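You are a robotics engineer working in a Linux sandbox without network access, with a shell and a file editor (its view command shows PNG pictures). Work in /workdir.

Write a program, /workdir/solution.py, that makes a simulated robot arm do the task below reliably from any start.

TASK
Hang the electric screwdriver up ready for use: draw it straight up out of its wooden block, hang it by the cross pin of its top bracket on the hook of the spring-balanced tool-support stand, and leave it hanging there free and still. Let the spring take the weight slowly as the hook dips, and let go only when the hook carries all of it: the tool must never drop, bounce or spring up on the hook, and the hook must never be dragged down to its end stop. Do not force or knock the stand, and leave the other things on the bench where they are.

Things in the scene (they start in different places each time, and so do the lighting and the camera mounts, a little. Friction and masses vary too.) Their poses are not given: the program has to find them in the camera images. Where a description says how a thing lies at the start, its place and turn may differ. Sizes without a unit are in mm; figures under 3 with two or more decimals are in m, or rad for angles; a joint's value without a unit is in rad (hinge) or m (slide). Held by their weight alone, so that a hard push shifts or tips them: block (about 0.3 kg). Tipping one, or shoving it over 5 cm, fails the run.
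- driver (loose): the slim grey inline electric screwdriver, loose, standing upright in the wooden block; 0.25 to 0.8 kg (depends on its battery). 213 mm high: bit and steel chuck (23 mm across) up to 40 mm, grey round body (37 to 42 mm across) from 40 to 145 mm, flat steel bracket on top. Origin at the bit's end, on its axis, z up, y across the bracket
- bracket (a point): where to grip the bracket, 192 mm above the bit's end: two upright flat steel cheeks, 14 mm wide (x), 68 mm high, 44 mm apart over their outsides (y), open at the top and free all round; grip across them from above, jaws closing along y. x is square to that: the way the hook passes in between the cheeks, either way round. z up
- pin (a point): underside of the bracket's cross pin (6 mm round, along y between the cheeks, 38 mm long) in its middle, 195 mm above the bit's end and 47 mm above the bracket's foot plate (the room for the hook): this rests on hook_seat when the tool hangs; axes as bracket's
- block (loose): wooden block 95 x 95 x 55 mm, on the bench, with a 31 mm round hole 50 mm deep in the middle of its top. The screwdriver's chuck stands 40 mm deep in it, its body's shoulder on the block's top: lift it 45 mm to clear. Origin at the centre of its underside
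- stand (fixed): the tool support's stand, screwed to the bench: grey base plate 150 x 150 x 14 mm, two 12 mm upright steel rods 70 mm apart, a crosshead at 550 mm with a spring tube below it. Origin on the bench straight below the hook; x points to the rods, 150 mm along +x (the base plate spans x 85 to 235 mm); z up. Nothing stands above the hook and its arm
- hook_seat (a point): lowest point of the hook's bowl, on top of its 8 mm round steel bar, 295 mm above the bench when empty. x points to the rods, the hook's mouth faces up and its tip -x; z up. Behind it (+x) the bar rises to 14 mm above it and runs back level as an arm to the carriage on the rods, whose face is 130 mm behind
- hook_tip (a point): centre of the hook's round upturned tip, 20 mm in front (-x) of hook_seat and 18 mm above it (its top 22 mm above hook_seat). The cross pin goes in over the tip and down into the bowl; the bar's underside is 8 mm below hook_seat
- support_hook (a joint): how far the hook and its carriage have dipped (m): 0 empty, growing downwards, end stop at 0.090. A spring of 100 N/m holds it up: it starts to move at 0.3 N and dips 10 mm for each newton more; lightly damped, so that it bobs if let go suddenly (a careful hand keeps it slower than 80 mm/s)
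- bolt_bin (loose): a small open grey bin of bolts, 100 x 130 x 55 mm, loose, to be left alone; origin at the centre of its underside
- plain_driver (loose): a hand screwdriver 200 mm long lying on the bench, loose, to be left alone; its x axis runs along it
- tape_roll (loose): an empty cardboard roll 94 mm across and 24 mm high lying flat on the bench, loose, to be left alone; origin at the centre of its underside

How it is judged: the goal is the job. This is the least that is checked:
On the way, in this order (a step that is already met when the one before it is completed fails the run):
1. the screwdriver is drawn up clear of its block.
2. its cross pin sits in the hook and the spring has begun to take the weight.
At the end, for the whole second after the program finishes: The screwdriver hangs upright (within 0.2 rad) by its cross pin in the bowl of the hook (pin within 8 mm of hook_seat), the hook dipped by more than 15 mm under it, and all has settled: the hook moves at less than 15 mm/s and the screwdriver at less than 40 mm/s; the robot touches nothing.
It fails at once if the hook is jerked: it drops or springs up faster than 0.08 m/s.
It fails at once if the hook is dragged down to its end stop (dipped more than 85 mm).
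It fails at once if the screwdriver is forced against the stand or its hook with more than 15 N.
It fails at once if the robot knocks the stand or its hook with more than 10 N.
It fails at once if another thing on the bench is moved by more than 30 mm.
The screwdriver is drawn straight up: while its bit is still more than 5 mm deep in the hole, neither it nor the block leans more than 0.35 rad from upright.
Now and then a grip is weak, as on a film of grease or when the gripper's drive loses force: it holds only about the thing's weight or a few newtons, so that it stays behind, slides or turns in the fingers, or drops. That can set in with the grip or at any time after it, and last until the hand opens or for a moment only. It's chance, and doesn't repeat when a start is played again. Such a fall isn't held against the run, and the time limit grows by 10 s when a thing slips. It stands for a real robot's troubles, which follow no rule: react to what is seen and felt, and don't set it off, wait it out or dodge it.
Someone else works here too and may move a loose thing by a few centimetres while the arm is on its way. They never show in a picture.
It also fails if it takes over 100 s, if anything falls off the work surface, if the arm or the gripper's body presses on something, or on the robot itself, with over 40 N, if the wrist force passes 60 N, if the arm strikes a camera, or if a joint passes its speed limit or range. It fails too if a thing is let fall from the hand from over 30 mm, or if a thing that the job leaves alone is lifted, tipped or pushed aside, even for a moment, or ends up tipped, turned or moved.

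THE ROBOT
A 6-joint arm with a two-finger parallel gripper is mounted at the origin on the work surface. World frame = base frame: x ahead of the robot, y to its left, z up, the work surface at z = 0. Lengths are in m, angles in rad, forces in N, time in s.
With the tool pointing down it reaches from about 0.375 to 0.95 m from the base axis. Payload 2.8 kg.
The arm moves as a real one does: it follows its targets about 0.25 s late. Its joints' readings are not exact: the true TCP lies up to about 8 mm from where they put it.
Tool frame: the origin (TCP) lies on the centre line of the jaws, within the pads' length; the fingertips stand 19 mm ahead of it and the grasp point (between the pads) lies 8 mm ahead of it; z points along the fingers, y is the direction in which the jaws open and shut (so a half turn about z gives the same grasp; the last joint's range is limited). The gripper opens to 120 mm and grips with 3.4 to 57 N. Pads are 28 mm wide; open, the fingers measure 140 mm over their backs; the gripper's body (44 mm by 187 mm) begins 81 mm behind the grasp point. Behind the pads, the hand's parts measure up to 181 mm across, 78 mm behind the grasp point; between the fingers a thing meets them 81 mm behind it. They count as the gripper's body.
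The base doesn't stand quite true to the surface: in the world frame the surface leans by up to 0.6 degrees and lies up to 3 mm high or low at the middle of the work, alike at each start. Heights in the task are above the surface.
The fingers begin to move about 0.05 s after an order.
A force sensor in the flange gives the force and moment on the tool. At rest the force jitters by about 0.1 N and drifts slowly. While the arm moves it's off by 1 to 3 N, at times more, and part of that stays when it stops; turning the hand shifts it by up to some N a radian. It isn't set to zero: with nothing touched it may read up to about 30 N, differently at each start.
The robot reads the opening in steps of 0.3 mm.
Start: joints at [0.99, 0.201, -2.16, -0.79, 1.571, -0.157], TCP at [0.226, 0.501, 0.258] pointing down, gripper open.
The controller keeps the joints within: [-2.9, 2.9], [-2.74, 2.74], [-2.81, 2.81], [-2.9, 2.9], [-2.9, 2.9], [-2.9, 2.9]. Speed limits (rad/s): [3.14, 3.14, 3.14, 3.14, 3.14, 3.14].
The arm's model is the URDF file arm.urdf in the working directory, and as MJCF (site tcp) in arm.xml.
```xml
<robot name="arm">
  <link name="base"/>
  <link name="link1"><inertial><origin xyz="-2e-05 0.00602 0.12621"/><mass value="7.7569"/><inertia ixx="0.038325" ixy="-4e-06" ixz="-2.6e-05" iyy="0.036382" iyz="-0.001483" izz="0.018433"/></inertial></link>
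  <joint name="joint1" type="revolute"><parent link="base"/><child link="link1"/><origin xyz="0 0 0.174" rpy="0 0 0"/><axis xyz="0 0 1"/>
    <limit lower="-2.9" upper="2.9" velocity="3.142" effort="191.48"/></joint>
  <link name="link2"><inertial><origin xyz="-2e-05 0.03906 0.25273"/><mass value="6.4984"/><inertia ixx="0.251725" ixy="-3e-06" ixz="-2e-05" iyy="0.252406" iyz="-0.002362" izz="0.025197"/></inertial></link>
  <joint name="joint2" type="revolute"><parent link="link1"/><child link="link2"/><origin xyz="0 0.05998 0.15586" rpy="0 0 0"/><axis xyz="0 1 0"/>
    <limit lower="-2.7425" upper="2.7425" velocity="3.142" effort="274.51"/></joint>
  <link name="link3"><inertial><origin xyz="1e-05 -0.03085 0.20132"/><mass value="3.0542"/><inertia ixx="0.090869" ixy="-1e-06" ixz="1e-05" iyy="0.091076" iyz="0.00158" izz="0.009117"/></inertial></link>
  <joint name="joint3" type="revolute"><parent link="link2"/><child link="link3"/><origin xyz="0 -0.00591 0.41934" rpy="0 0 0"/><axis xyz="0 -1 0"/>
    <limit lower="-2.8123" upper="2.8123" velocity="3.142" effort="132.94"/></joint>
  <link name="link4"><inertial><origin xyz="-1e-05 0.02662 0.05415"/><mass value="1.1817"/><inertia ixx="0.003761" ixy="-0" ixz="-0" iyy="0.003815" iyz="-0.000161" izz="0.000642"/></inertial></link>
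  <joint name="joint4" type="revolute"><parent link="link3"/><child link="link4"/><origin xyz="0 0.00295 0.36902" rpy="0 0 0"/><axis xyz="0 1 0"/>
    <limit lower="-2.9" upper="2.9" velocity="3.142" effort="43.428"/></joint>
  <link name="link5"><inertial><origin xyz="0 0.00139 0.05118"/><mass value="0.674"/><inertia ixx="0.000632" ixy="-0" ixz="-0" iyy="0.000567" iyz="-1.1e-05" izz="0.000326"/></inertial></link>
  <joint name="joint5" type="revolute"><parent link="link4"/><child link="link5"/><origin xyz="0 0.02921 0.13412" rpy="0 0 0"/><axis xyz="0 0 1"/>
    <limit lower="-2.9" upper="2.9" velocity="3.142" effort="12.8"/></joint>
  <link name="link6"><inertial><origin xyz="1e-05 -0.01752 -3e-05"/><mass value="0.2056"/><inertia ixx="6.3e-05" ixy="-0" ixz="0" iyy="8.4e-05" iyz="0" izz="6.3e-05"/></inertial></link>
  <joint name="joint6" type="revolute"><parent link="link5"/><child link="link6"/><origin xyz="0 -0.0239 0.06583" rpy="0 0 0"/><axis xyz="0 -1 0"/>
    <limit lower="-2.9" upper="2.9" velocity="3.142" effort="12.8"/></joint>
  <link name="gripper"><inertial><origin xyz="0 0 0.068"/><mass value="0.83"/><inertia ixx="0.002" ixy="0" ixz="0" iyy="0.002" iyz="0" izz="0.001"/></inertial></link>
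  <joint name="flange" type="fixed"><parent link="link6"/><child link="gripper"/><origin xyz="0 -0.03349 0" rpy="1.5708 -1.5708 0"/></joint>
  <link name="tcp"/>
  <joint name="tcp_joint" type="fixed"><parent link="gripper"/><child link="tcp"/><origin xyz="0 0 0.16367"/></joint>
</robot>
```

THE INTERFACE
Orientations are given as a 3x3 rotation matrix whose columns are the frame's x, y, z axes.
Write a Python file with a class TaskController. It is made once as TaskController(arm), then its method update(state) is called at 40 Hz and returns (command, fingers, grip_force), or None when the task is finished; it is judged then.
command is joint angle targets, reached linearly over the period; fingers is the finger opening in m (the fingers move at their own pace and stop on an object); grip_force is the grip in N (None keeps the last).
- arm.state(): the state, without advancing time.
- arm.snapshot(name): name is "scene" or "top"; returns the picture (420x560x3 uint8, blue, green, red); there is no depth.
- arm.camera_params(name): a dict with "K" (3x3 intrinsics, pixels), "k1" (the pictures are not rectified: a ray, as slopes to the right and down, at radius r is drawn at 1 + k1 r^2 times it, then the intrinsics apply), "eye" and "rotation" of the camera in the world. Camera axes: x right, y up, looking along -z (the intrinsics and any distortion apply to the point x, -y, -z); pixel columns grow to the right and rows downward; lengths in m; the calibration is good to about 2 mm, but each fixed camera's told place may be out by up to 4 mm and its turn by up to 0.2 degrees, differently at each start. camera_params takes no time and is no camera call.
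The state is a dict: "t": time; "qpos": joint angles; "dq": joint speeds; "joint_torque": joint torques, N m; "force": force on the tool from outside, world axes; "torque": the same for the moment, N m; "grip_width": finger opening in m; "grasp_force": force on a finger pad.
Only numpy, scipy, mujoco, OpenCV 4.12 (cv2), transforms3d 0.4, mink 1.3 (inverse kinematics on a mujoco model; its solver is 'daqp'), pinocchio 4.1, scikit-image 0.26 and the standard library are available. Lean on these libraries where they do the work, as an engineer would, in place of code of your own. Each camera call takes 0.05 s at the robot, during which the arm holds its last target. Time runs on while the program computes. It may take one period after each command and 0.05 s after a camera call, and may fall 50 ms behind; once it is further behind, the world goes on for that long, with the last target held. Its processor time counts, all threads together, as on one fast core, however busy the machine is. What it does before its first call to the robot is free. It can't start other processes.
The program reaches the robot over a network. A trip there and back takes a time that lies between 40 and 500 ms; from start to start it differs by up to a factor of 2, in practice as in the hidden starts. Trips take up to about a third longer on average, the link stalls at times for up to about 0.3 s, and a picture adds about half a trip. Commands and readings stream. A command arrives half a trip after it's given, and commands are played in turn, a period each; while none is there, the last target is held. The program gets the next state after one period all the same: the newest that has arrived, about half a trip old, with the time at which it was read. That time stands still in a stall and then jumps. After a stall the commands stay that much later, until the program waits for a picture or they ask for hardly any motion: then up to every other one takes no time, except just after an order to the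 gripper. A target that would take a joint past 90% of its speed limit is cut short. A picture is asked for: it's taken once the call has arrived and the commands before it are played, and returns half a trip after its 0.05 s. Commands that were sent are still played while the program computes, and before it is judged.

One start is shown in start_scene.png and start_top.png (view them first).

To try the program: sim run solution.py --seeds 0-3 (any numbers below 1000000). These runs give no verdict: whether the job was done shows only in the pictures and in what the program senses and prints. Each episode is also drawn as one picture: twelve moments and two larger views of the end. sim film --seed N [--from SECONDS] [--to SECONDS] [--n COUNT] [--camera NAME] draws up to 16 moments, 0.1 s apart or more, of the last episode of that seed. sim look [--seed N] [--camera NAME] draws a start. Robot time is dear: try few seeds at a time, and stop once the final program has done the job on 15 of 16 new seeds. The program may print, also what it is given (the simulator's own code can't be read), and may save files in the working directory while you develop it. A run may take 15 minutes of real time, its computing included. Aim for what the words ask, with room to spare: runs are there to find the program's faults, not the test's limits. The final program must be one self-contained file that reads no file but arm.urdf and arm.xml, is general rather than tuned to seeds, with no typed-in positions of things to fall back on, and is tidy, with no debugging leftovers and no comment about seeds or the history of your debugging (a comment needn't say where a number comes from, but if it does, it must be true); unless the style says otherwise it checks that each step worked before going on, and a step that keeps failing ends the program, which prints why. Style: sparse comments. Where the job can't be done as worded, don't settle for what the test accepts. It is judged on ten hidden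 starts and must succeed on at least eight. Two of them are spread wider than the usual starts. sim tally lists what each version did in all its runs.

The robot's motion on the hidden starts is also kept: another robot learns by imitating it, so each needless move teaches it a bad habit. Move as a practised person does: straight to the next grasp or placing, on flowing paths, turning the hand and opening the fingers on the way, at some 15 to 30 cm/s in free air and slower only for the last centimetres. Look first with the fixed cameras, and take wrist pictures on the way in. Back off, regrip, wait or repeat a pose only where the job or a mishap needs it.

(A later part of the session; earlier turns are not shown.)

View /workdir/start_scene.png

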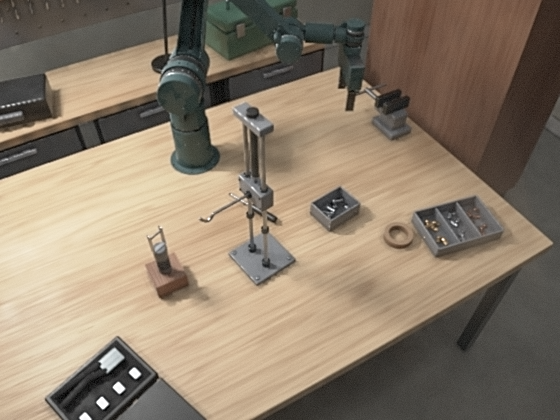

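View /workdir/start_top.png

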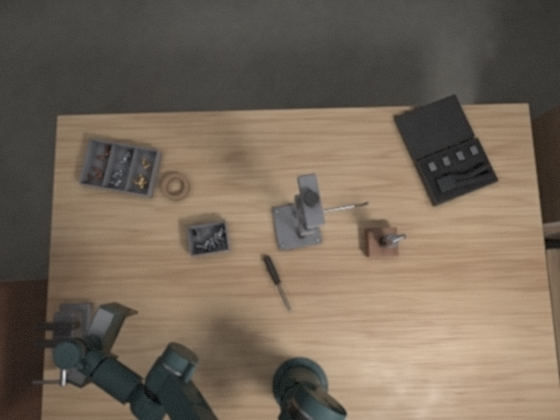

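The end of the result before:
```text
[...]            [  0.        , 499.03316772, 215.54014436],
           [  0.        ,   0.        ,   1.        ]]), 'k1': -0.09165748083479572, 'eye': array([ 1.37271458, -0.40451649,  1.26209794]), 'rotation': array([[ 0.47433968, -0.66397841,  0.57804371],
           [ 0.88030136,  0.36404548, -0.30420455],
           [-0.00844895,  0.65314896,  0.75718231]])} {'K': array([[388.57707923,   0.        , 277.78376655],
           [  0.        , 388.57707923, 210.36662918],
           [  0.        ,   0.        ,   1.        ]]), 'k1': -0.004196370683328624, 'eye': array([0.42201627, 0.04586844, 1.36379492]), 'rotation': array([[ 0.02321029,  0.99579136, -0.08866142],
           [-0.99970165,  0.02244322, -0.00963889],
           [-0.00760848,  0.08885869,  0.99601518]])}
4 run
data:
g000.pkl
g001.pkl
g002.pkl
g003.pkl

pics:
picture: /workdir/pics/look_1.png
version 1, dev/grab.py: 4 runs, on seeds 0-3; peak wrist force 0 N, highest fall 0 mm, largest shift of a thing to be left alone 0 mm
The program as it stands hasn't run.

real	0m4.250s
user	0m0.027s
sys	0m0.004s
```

```bash
cd /workdir; for s in 6 7 8 9; do sim look --seed $s; done; python3 -c "
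import pickle,cv2,numpy as np
ims=[]
for k in range(4):
    d=pickle.load(open('data/g%03d.pkl'%k,'rb'))
    ims.append(np.hstack([d['scene'][0],d['top'][0]]))
    print((d['scene'][0].astype(float)-d['scene'][1]).std(),(d['top'][0].astype(float)-d['top'][1]).std())
cv2.imwrite('/tmp/a.png',np.vstack(ims))
print(cv2.imread('pics/look_1.png').shape)
"
```

View /tmp/a.png

View /workdir/pics/look_1.png

```text
picture: /workdir/pics/look_2.png
picture: /workdir/pics/look_3.png
picture: /workdir/pics/look_4.png
picture: /workdir/pics/look_5.png
3.3928986409069437 2.385500870355181
3.647206782028301 2.254200020459834
3.614036062370153 2.4138529812396534
3.5360799593156726 2.2299106123976595
(420, 560, 3)
```

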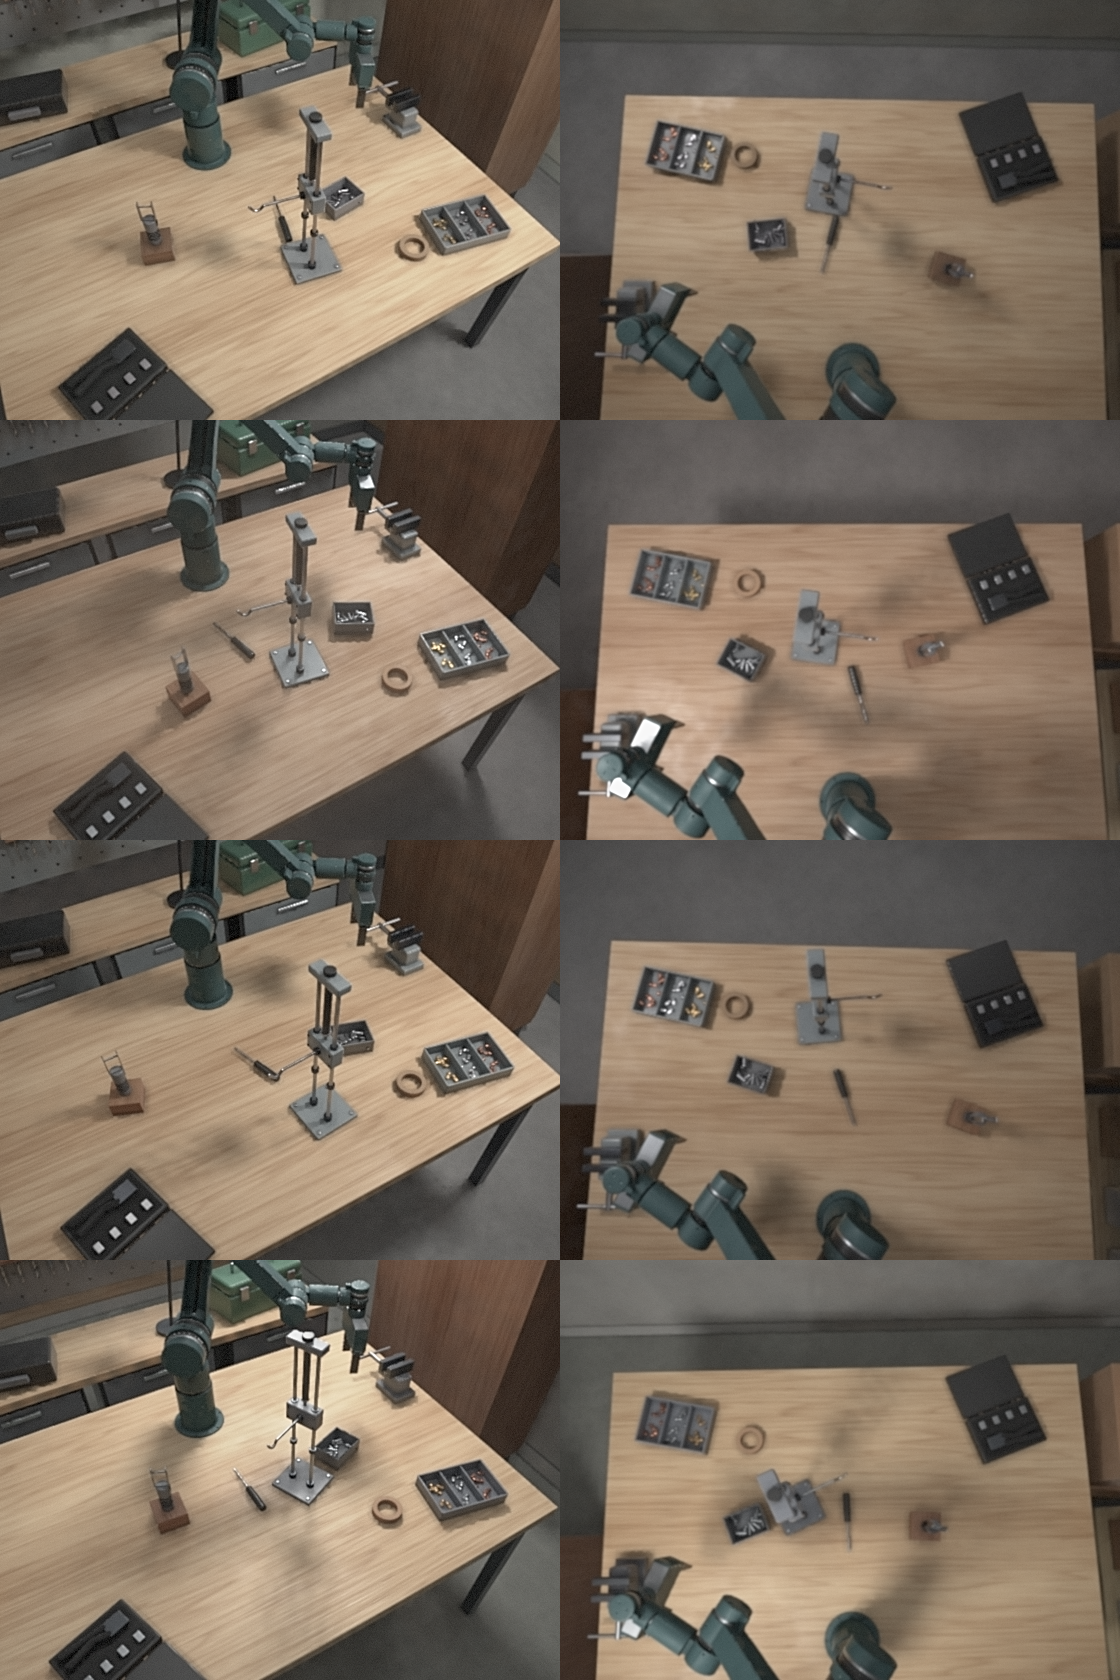

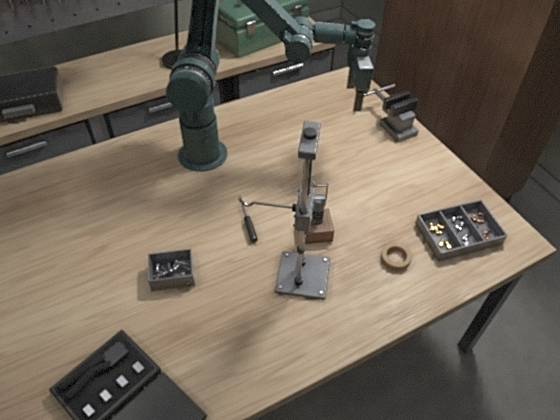

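```bash
cd /workdir; mkdir -p looks; for s in $(seq 4 43); do for c in scene top; do f=$(sim look --seed $s --camera $c | sed 's/picture: //'); cp $f looks/${c}_$s.png; done; done; python3 -c "
import cv2,numpy as np
for c in ('top','scene'):
  ims=[cv2.imread('looks/%s_%d.png'%(c,s))[60:360,60:500] for s in range(4,44)]
  for i,im in enumerate(ims): cv2.putText(im,str(i+4),(5,20),0,.7,(0,255,255),2)
  for j in range(2):
    cv2.imwrite('/tmp/%s%d.png'%(c,j),np.vstack([np.hstack(ims[j*20+i*4:j*20+i*4+4]) for i in range(5)]))
"; sim tally
```

View /tmp/top0.png

View /tmp/top1.png

View /tmp/scene0.png

```text
version 1, dev/grab.py: 4 runs, on seeds 0-3; peak wrist force 0 N, highest fall 0 mm, largest shift of a thing to be left alone 0 mm
The program as it stands hasn't run.
```

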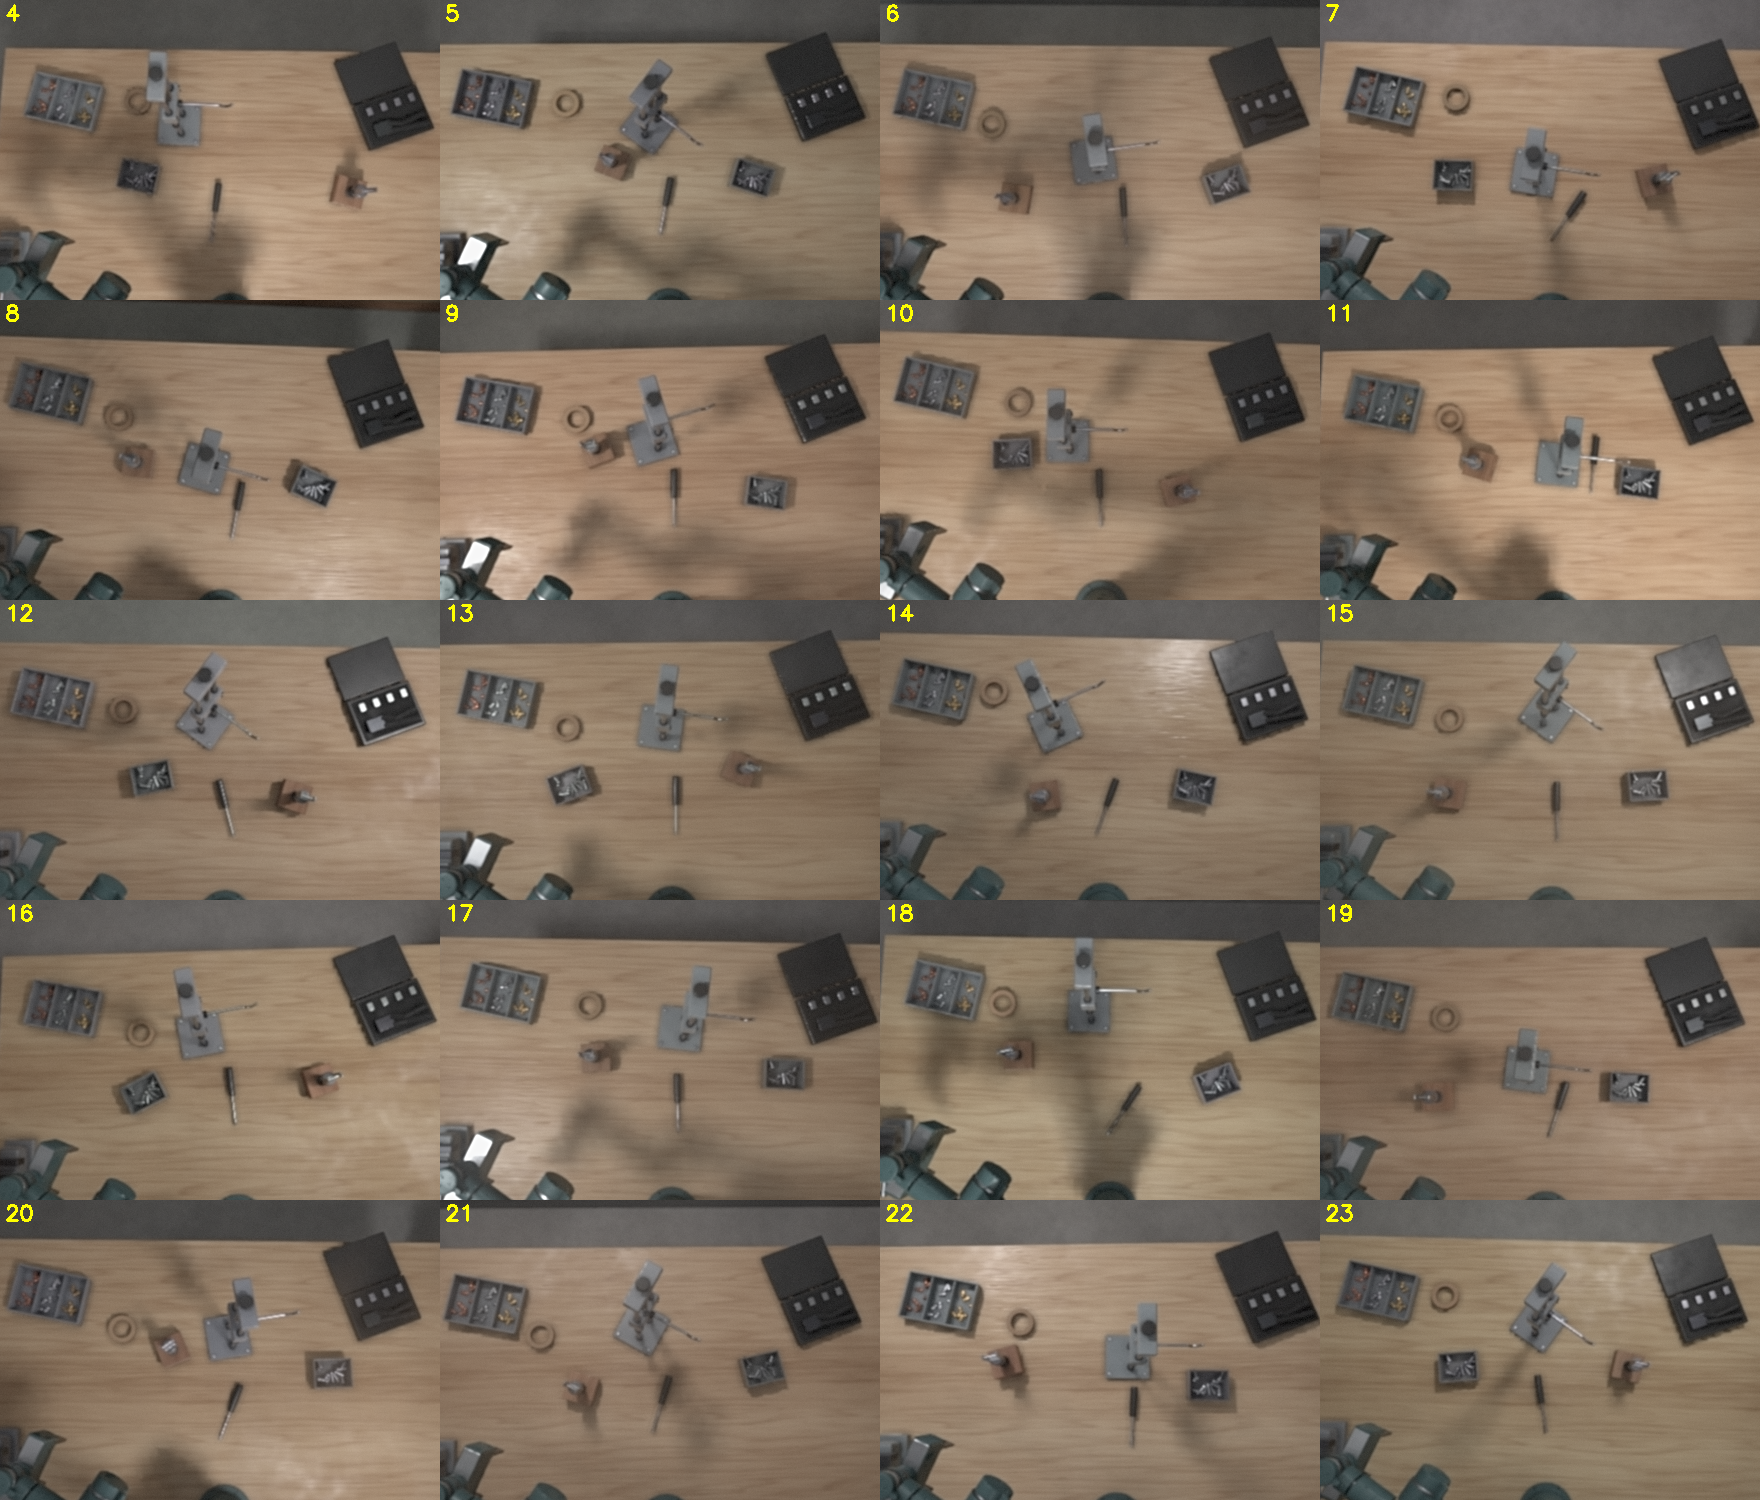

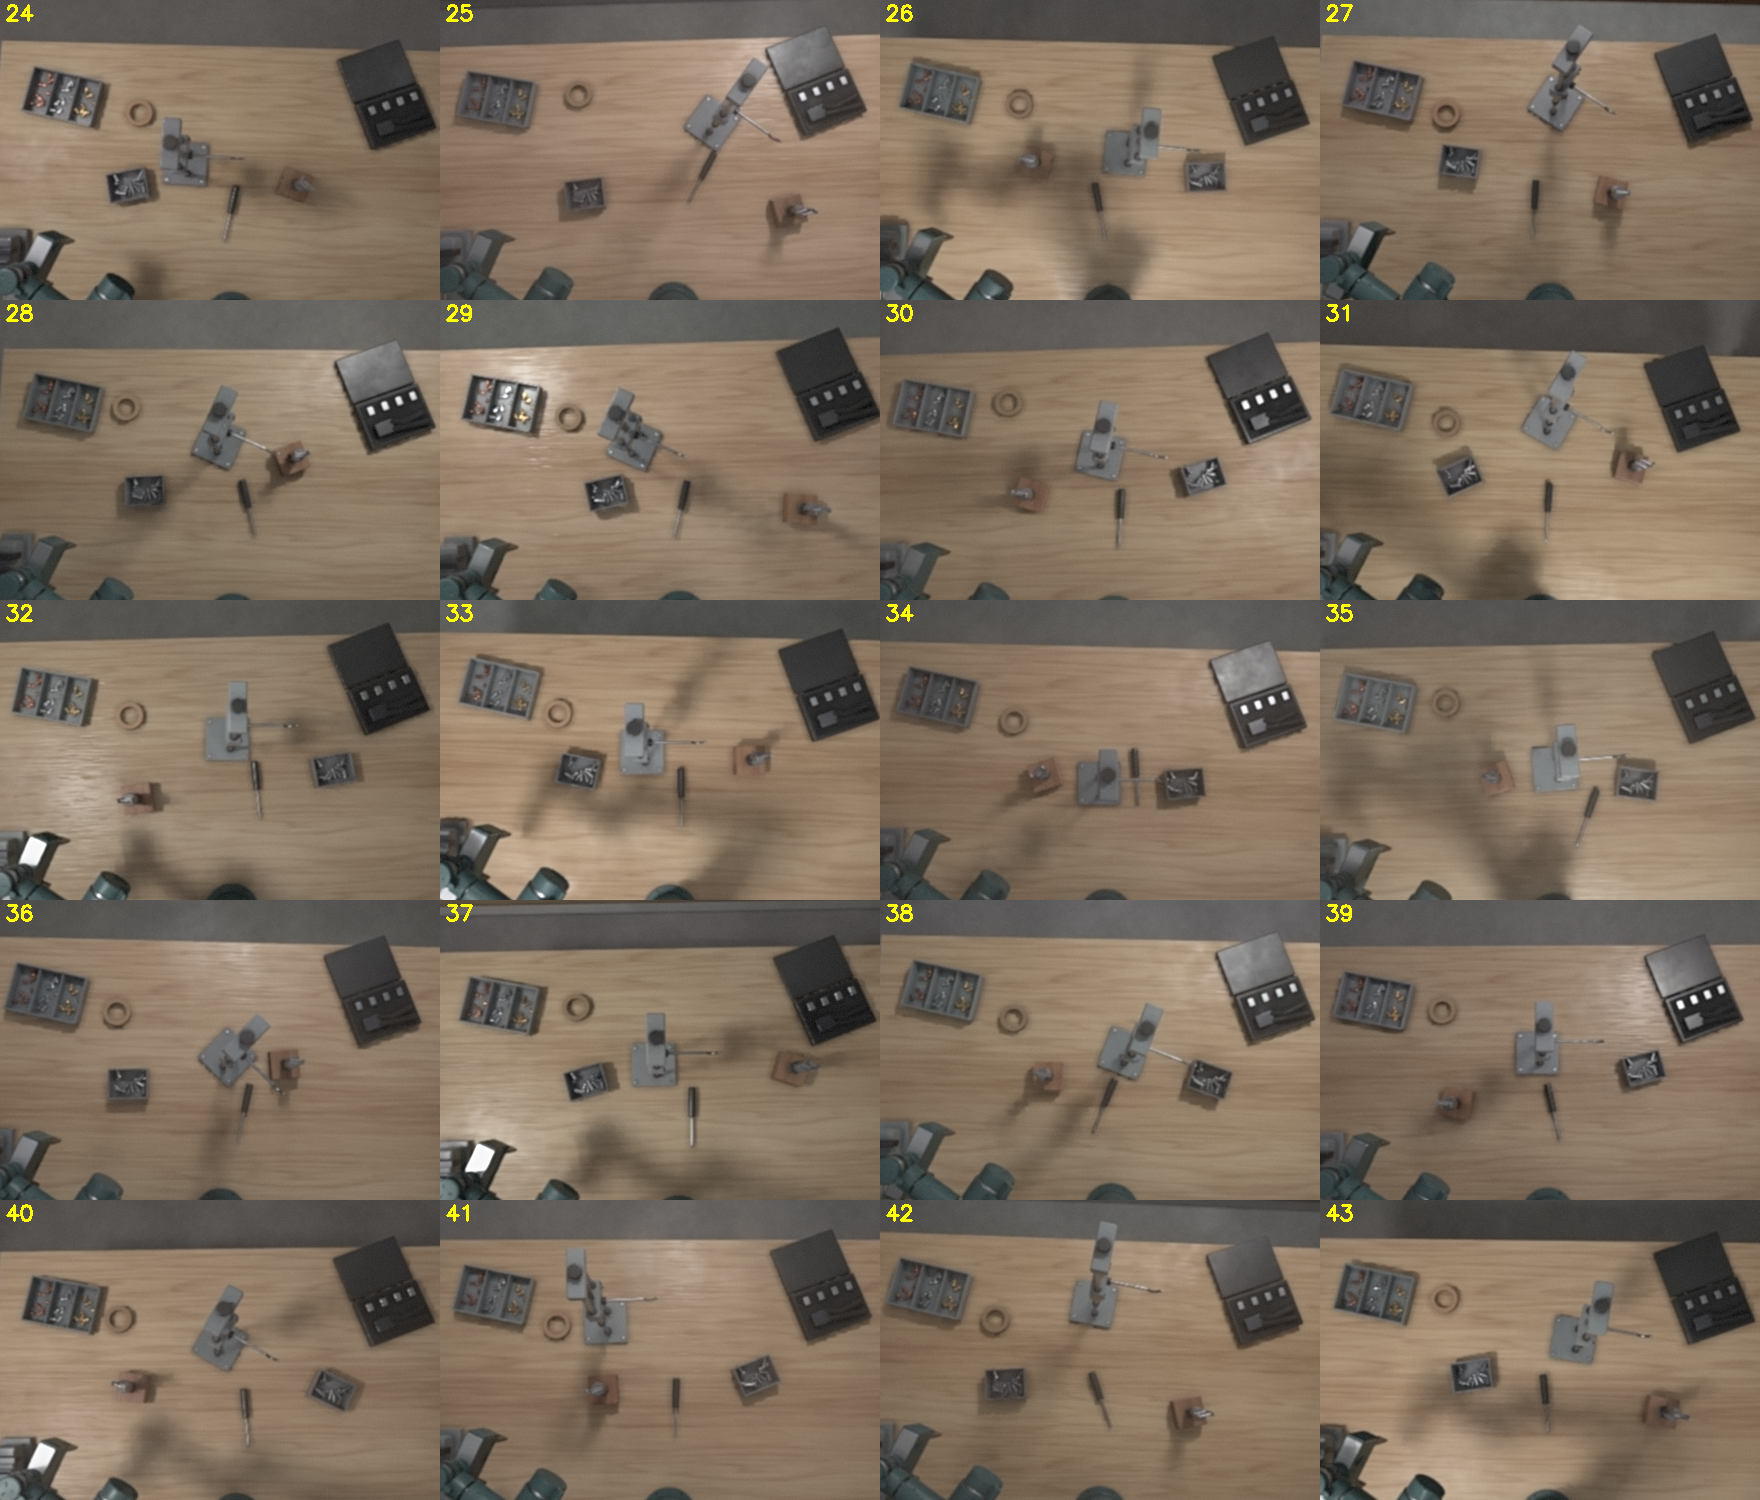

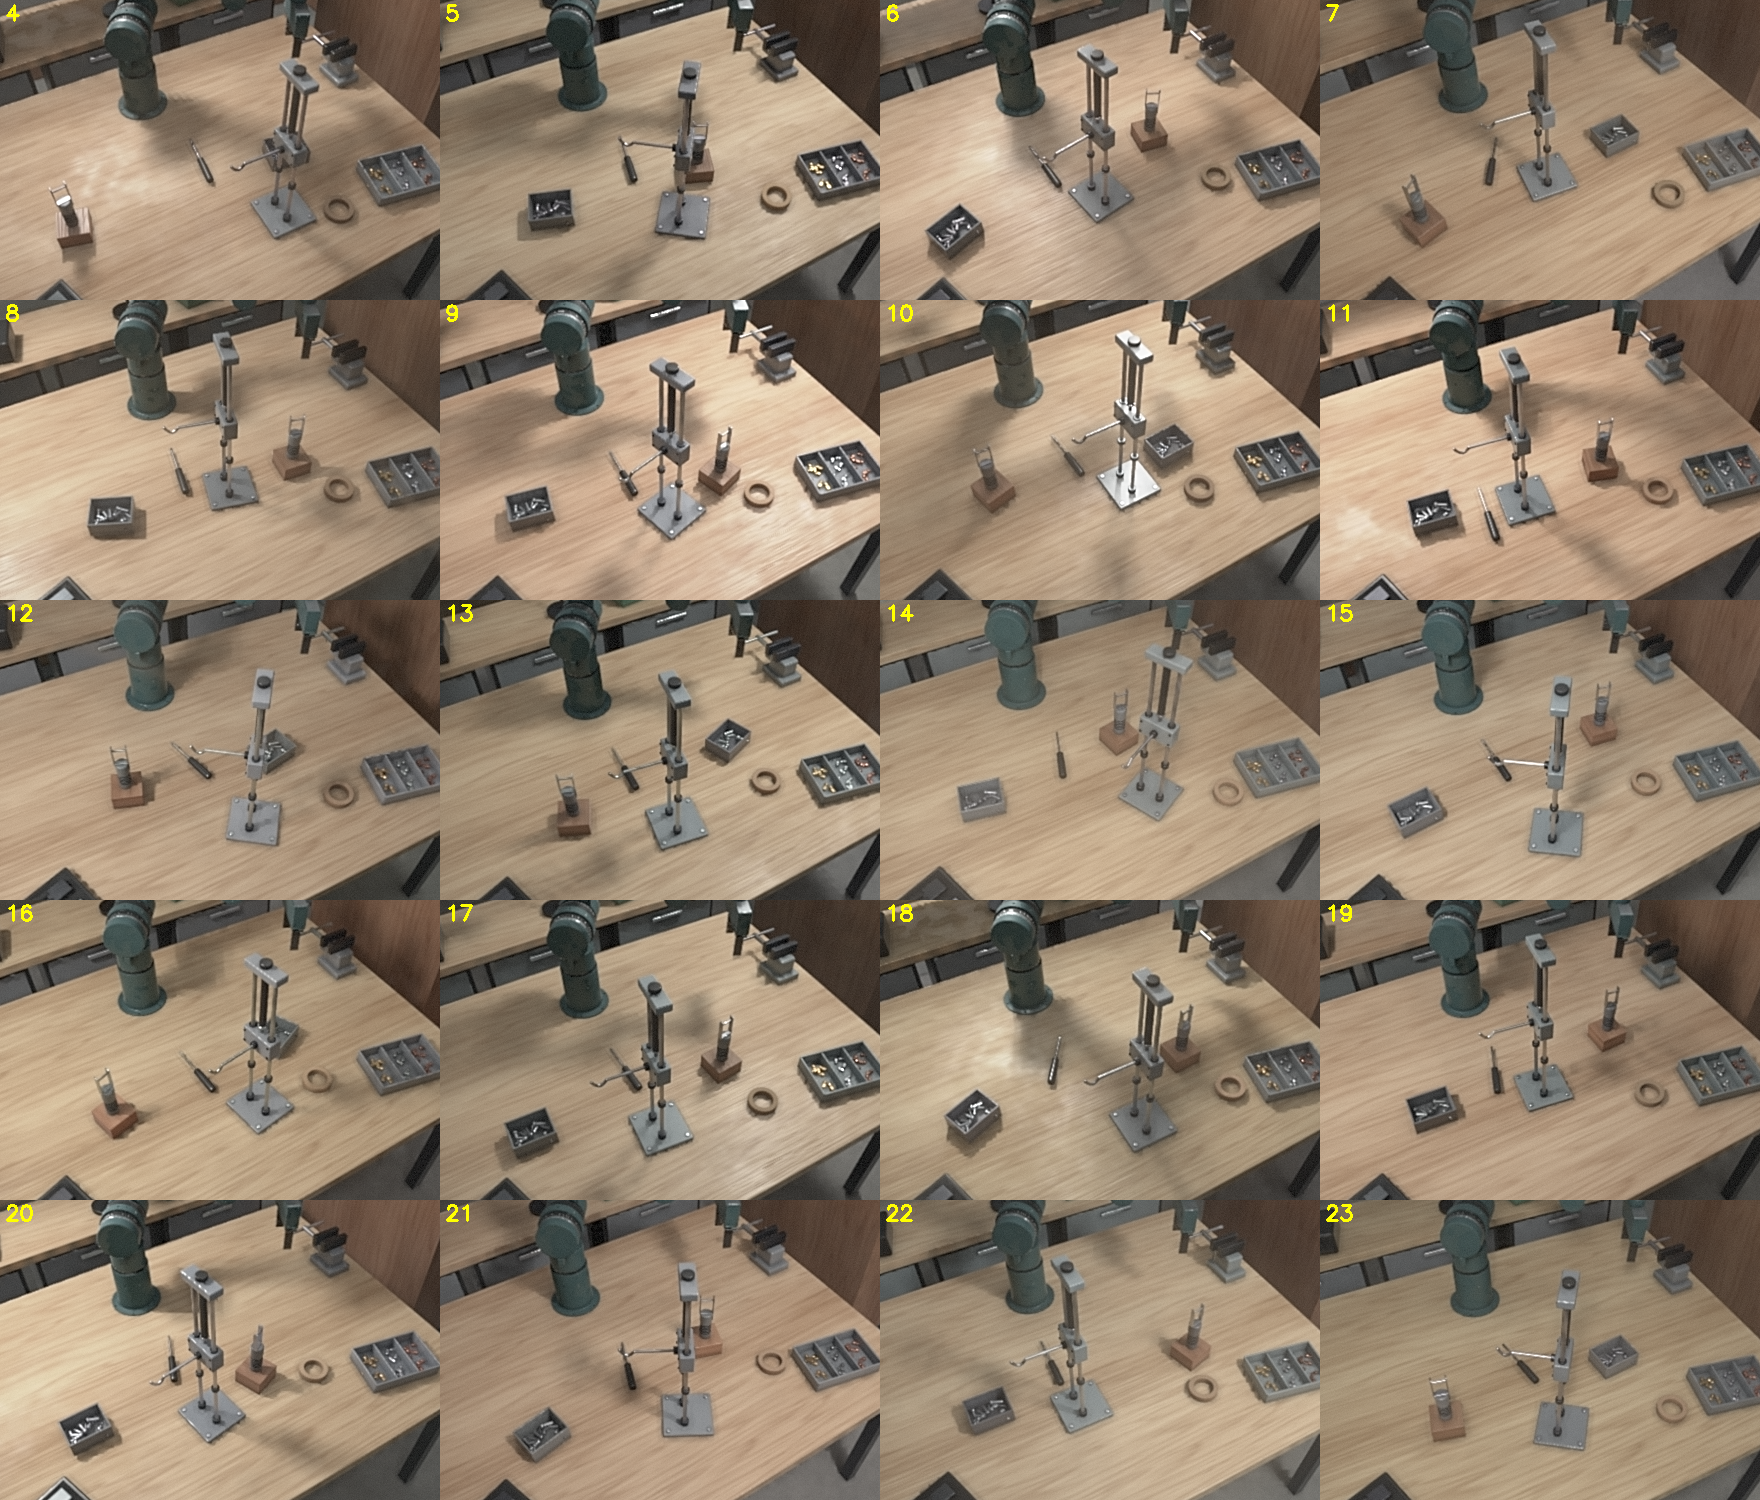

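```bash
cd /workdir; cat > dev/common.py <<'E'
import pickle,cv2,numpy as np
def proj(p,P):
    P=np.asarray(P,float)
    c=(P-p['eye'])@p['rotation']
    x=c[...,0]/-c[...,2]; y=-c[...,1]/-c[...,2]
    f=1+p['k1']*(x*x+y*y); K=p['K']
    return np.stack([K[0,0]*x*f+K[0,2],K[1,1]*y*f+K[1,2]],-1)
def crop(im,c,w,h,z,interp=cv2.INTER_CUBIC):
    M=np.array([[z,0,(w/2-c[0])*z],[0,z,(h/2-c[1])*z]],float)
    return cv2.warpAffine(im,M,(int(w*z),int(h*z)),flags=interp)
def load(k): return pickle.load(open('/workdir/data/g%03d.pkl'%k,'rb'))
E
python3 -c "
import sys; sys.path.insert(0,'dev')
from common import *
S=[(153,232),(186,262),(123,243),(167,240)];T=[(392,270),(368,229),(415,277),(368,266)]
r1=[crop(load(k)['scene'][0],S[k],56,80,8) for k in range(4)]
r2=[crop(load(k)['top'][0],T[k],56,50,8) for k in range(4)]
cv2.imwrite('/tmp/a.png',np.vstack([np.hstack(r1),np.hstack(r2)]))
S=[(298,195),(285,180),(310,210),(298,158)];T=[(283,175),(273,208),(280,157),(243,240)]
r1=[crop(load(k)['scene'][0],S[k],110,190,4) for k in range(4)]
r2=[crop(load(k)['top'][0],T[k],110,110,4) for k in range(4)]
cv2.imwrite('/tmp/b.png',np.vstack([np.hstack(r1),np.hstack(r2)]))
"
```

View /tmp/a.png

View /tmp/b.png

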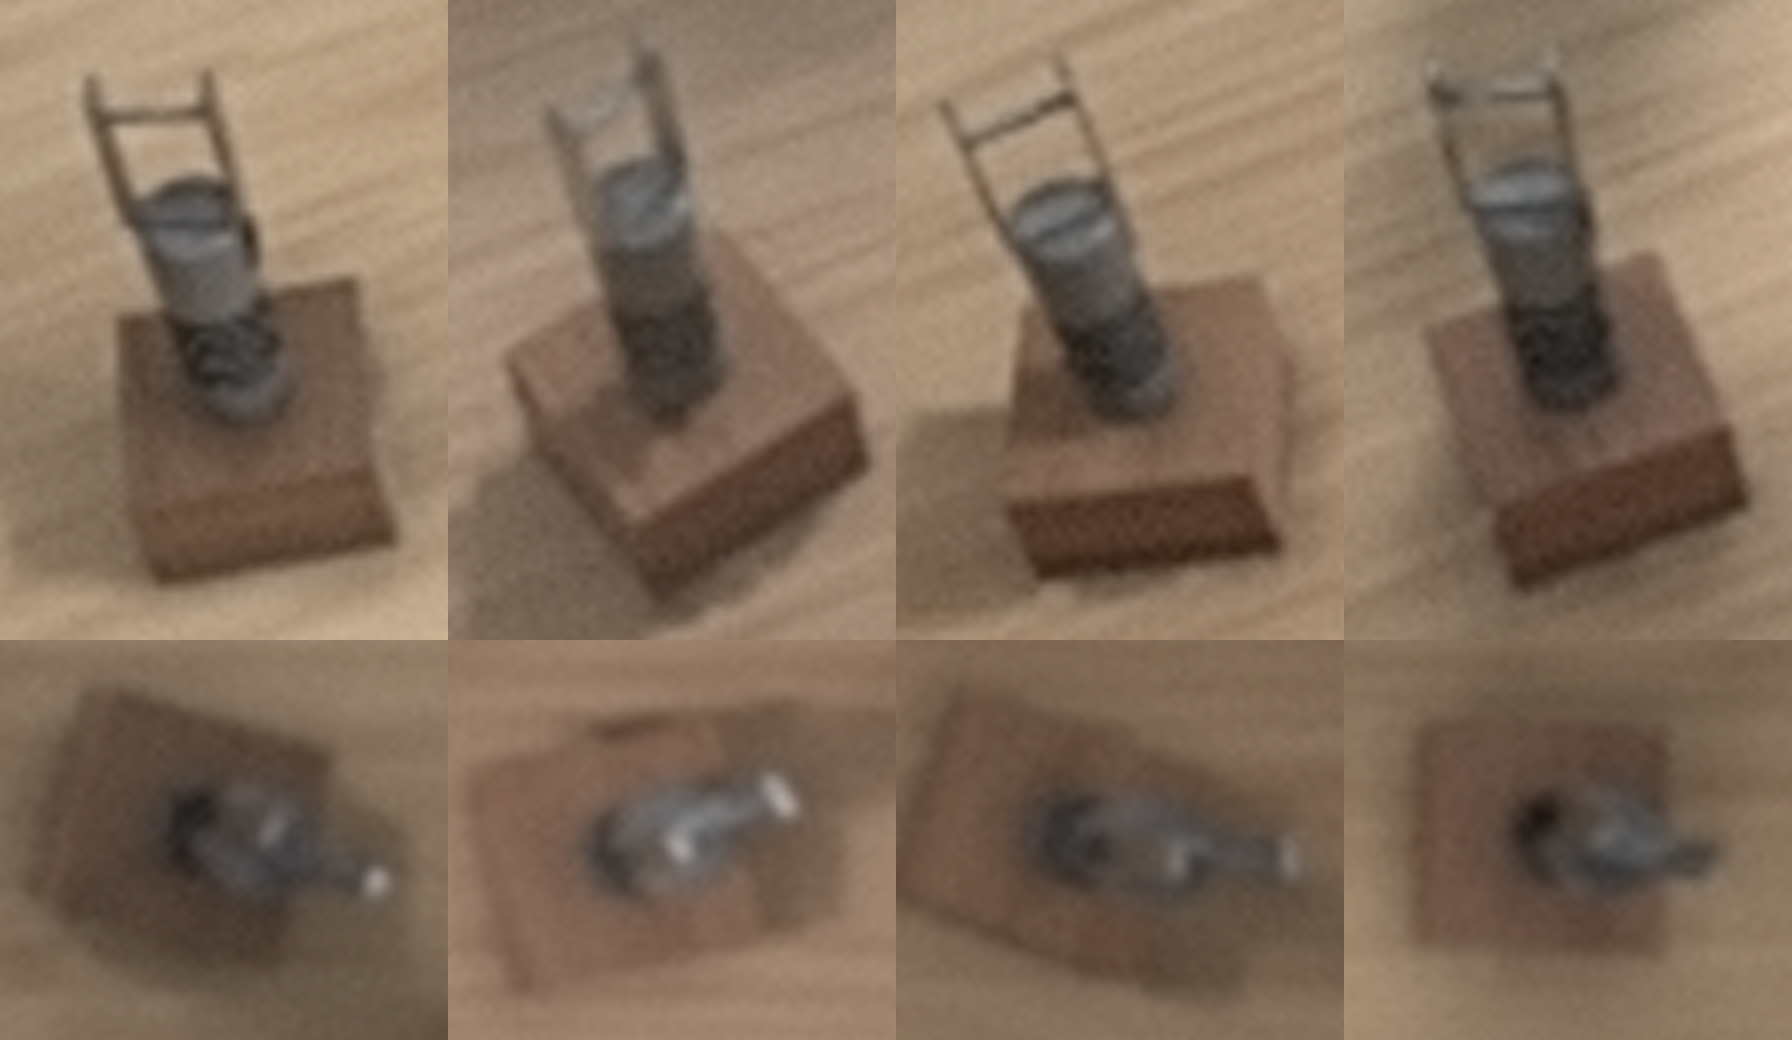

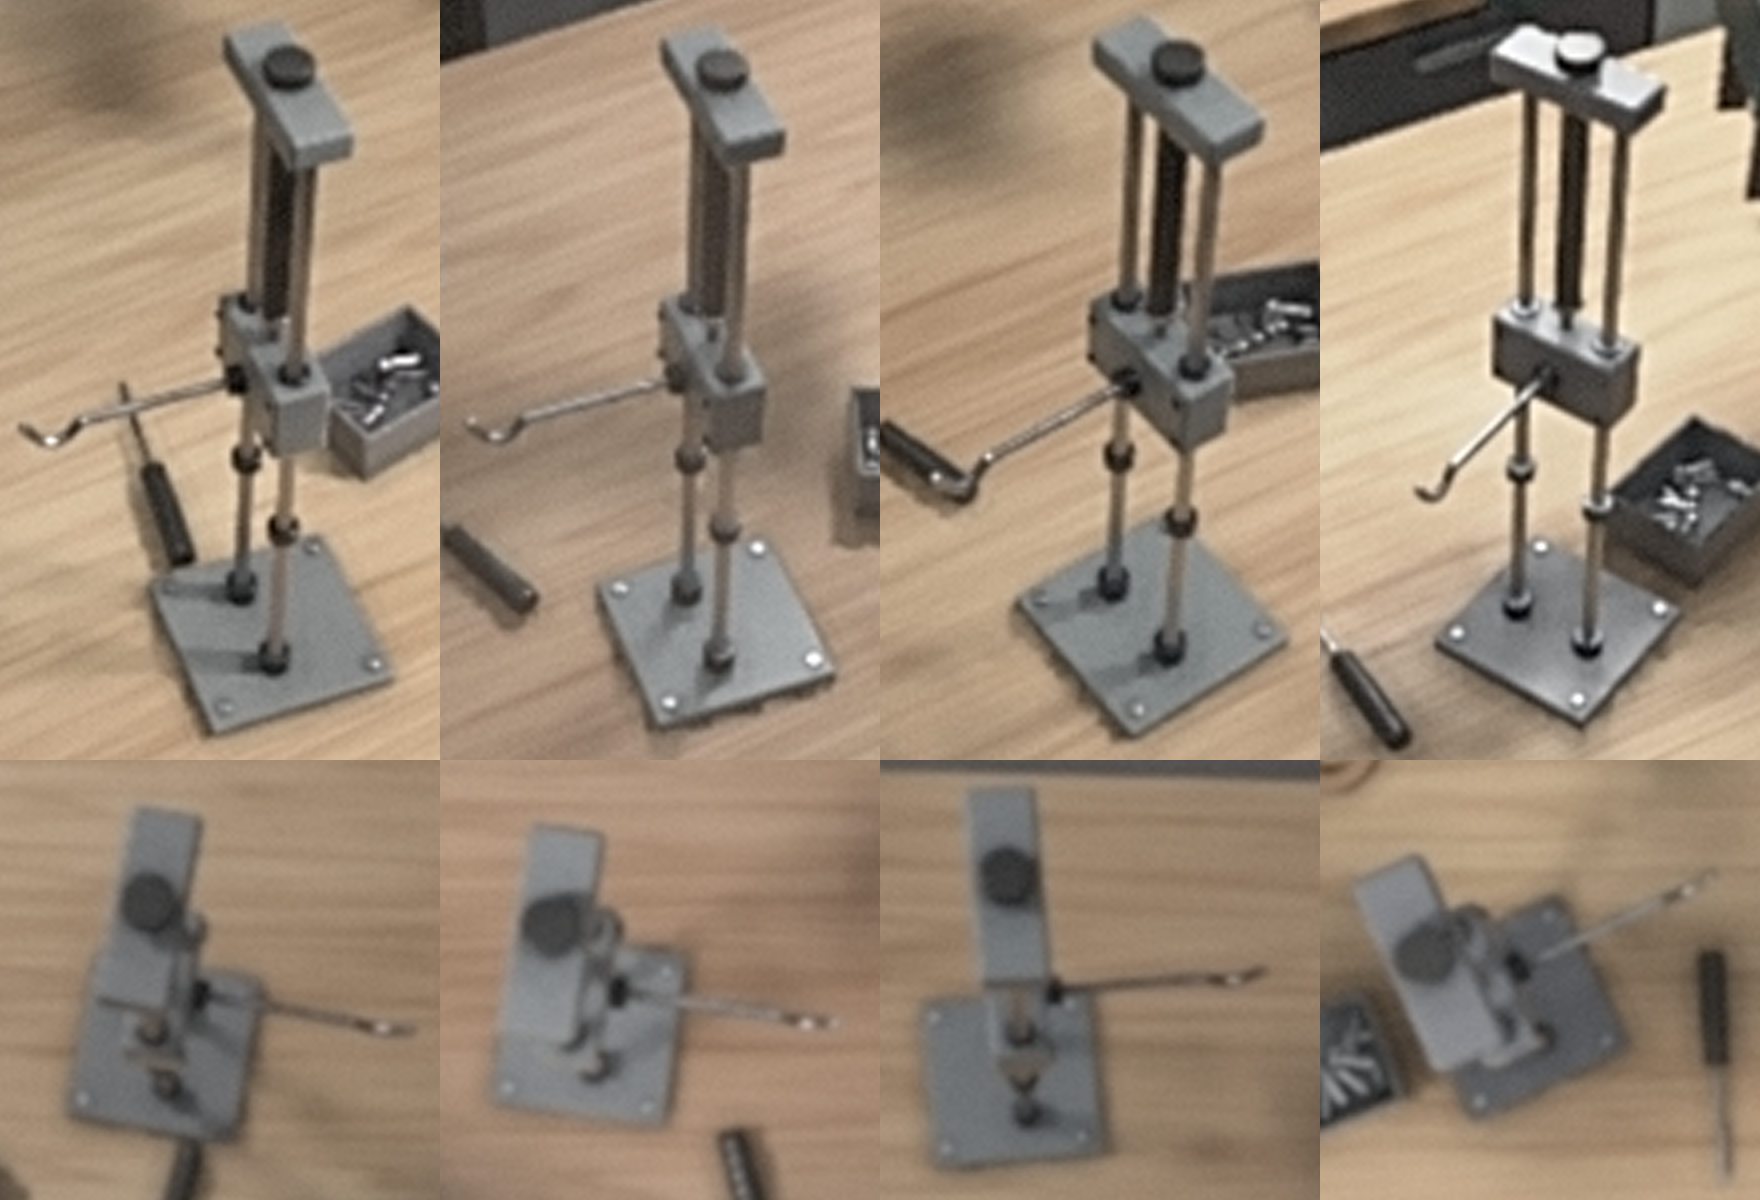

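```bash
cd /workdir; cat > dev/poses.py <<'E'
import sys; sys.path.insert(0,'dev')
from common import *
from scipy.optimize import least_squares
from scipy.spatial.transform import Rotation as Ro
g=0.003
X,Y=np.meshgrid(np.arange(-0.15,1.0,g),np.arange(-0.85,0.85,g),indexing='ij')
P=np.stack([X,Y,0*X],-1)
def ortho(im,p):
    uv=proj(p,P).astype(np.float32)
    gr=np.log(cv2.cvtColor(im,cv2.COLOR_BGR2GRAY).astype(np.float32)+10)
    o=cv2.remap(gr,uv[...,0],uv[...,1],cv2.INTER_CUBIC,borderMode=cv2.BORDER_REPLICATE)
    return o
def hp(o):
    h=cv2.GaussianBlur(o,(0,0),1.0)-cv2.GaussianBlur(o,(0,0),4); return h
def feat(im):
    gr=cv2.cvtColor(im,cv2.COLOR_BGR2GRAY); gr=cv2.createCLAHE(3,(6,6)).apply(cv2.resize(gr,None,fx=2,fy=2,interpolation=cv2.INTER_CUBIC))
    return cv2.SIFT_create(contrastThreshold=0.02).detectAndCompute(gr,None)
def back(p,uv,z=0):
    K=p['K']; d=(uv-K[:2,2])/K[0,0]; x=d.copy()
    for i in range(8): x=d/(1+p['k1']*(x*x).sum(-1,keepdims=True))
    r=np.c_[x[:,0],-x[:,1],-np.ones(len(x))]@p['rotation'].T
    return p['eye']+r*((z-p['eye'][2])/r[:,2])[:,None]
def fit(p0,W,uv,sc):
    def mk(v): return dict(p0,eye=p0['eye']+v[:3],rotation=Ro.from_rotvec(v[3:]).as_matrix()@p0['rotation'])
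    v=np.zeros(6)
    for s in sc:
        r=least_squares(lambda v:np.r_[(proj(mk(v),W)-uv).ravel(),v[:3]/0.03*.5],v,loss='cauchy',f_scale=s); v=r.x
    return mk(v),(np.abs(r.fun)<1).mean()
refs=[load(k) for k in range(4)]
out={}
for c in ('scene','top'):
    RF=[feat(r[c][0]) for r in refs]
    for s in range(4,44):
        im=cv2.imread('looks/%s_%d.png'%(c,s)); k,d=feat(im); W=[];U=[]
        for r,(rk,rd) in zip(refs,RF):
            m=[a for a,b in cv2.BFMatcher().knnMatch(rd,d,2) if a.distance<.8*b.distance]
            a=np.array([rk[x.queryIdx].pt for x in m])/2-.25; b=np.array([k[x.trainIdx].pt for x in m])/2-.25
            w=back(r[c+'_p'],a); ok=(np.abs(a-b).max(1)<40)&(w[:,0]>-.1)&(w[:,0]<.99)&(abs(w[:,1])<.8)
            W.append(w[ok]);U.append(b[ok])
        p,q=fit(refs[0][c+'_p'],np.vstack(W),np.vstack(U),(10,3,1))
        out.setdefault(s,{})[c]=[im]; out[s][c+'_p']=p
        print(c,s,len(np.vstack(W)),round(q,2),p['eye'].round(3))
for s in out: pickle.dump(out[s],open('data/g%03d.pkl'%s,'wb'))
E
python3 dev/poses.py
```

```text
scene 4 174 0.24 [ 1.343 -0.427  1.244]
scene 5 419 0.38 [ 1.341 -0.421  1.258]
scene 6 248 0.29 [ 1.363 -0.392  1.266]
scene 7 222 0.2 [ 1.345 -0.402  1.24 ]
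scene 8 163 0.17 [ 1.516 -0.374  1.162]
scene 9 382 0.27 [ 1.354 -0.396  1.249]
scene 10 425 0.4 [ 1.369 -0.383  1.254]
scene 11 251 0.3 [ 1.351 -0.399  1.246]
scene 12 236 0.17 [ 1.388 -0.357  1.27 ]
scene 13 518 0.3 [ 1.379 -0.399  1.261]
scene 14 226 0.19 [ 1.416 -0.353  1.261]
scene 15 314 0.21 [ 1.432 -0.389  1.233]
scene 16 219 0.2 [ 1.383 -0.383  1.255]
scene 17 397 0.3 [ 1.375 -0.403  1.261]
scene 18 225 0.3 [ 1.367 -0.389  1.244]
scene 19 207 0.22 [ 1.384 -0.387  1.268]
scene 20 172 0.25 [ 1.383 -0.377  1.287]
scene 21 219 0.18 [ 1.362 -0.395  1.276]
scene 22 315 0.24 [ 1.376 -0.376  1.263]
scene 23 298 0.16 [ 1.508 -0.273  1.242]
scene 24 424 0.32 [ 1.373 -0.382  1.254]
scene 25 207 0.18 [ 1.508 -0.439  1.18 ]
scene 26 307 0.24 [ 1.396 -0.342  1.281]
scene 27 332 0.27 [ 1.29  -0.356  1.344]
scene 28 208 0.11 [ 1.391 -0.254  1.355]
scene 29 402 0.3 [ 1.39 -0.38  1.27]
scene 30 168 0.22 [ 1.352 -0.401  1.251]
scene 31 306 0.28 [ 1.375 -0.406  1.241]
scene 32 385 0.24 [ 1.486 -0.383  1.211]
scene 33 322 0.35 [ 1.376 -0.385  1.259]
scene 34 249 0.15 [ 1.407 -0.198  1.396]
scene 35 236 0.29 [ 1.364 -0.411  1.246]
scene 36 270 0.29 [ 1.363 -0.391  1.239]
scene 37 371 0.34 [ 1.37  -0.389  1.261]
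scene 38 263 0.17 [ 1.454 -0.252  1.267]
scene 39 232 0.17 [ 1.363 -0.362  1.291]
scene 40 403 0.33 [ 1.362 -0.391  1.252]
scene 41 331 0.27 [ 1.351 -0.397  1.266]
scene 42 236 0.14 [ 1.211 -0.392  1.321]
scene 43 405 0.35 [ 1.36  -0.423  1.244]
top 4 155 0.2 [0.349 0.032 1.356]
top 5 263 0.39 [0.445 0.063 1.363]
top 6 186 0.25 [0.428 0.071 1.336]
top 7 220 0.27 [0.339 0.018 1.334]
top 8 150 0.22 [0.432 0.074 1.347]
top 9 329 0.35 [0.439 0.035 1.374]
top 10 331 0.32 [0.429 0.072 1.371]
top 11 177 0.31 [0.443 0.04  1.38 ]
top 12 132 0.19 [0.432 0.14  1.339]
top 13 352 0.35 [0.383 0.054 1.348]
top 14 122 0.19 [0.41  0.052 1.342]
top 15 191 0.26 [0.387 0.049 1.355]
top 16 136 0.29 [0.423 0.028 1.36 ]
top 17 283 0.27 [0.438 0.111 1.348]
top 18 195 0.29 [0.41  0.026 1.362]
top 19 135 0.26 [0.327 0.029 1.355]
top 20 167 0.24 [0.396 0.113 1.352]
top 21 203 0.33 [0.423 0.073 1.342]
top 22 254 0.34 [0.38  0.009 1.327]
top 23 181 0.21 [0.442 0.165 1.366]
top 24 343 0.35 [0.416 0.072 1.351]
top 25 137 0.16 [0.234 0.213 1.373]
top 26 275 0.25 [0.485 0.186 1.364]
top 27 162 0.17 [ 0.498 -0.179  1.354]
top 28 152 0.22 [0.501 0.128 1.352]
top 29 294 0.32 [0.371 0.025 1.324]
top 30 118 0.24 [0.411 0.056 1.333]
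top 31 253 0.27 [0.385 0.066 1.359]
top 32 279 0.33 [0.416 0.06  1.343]
top 33 267 0.31 [0.385 0.07  1.327]
top 34 122 0.15 [0.321 0.317 1.375]
top 35 223 0.31 [0.406 0.055 1.328]
top 36 230 0.33 [0.44  0.06  1.345]
top 37 273 0.33 [0.445 0.072 1.354]
top 38 147 0.21 [0.471 0.182 1.352]
top 39 124 0.21 [0.431 0.04  1.37 ]
top 40 296 0.32 [0.432 0.071 1.364]
top 41 206 0.24 [0.394 0.063 1.341]
top 42 127 0.24 [0.411 0.085 1.356]
top 43 387 0.25 [0.394 0.041 1.322]
```

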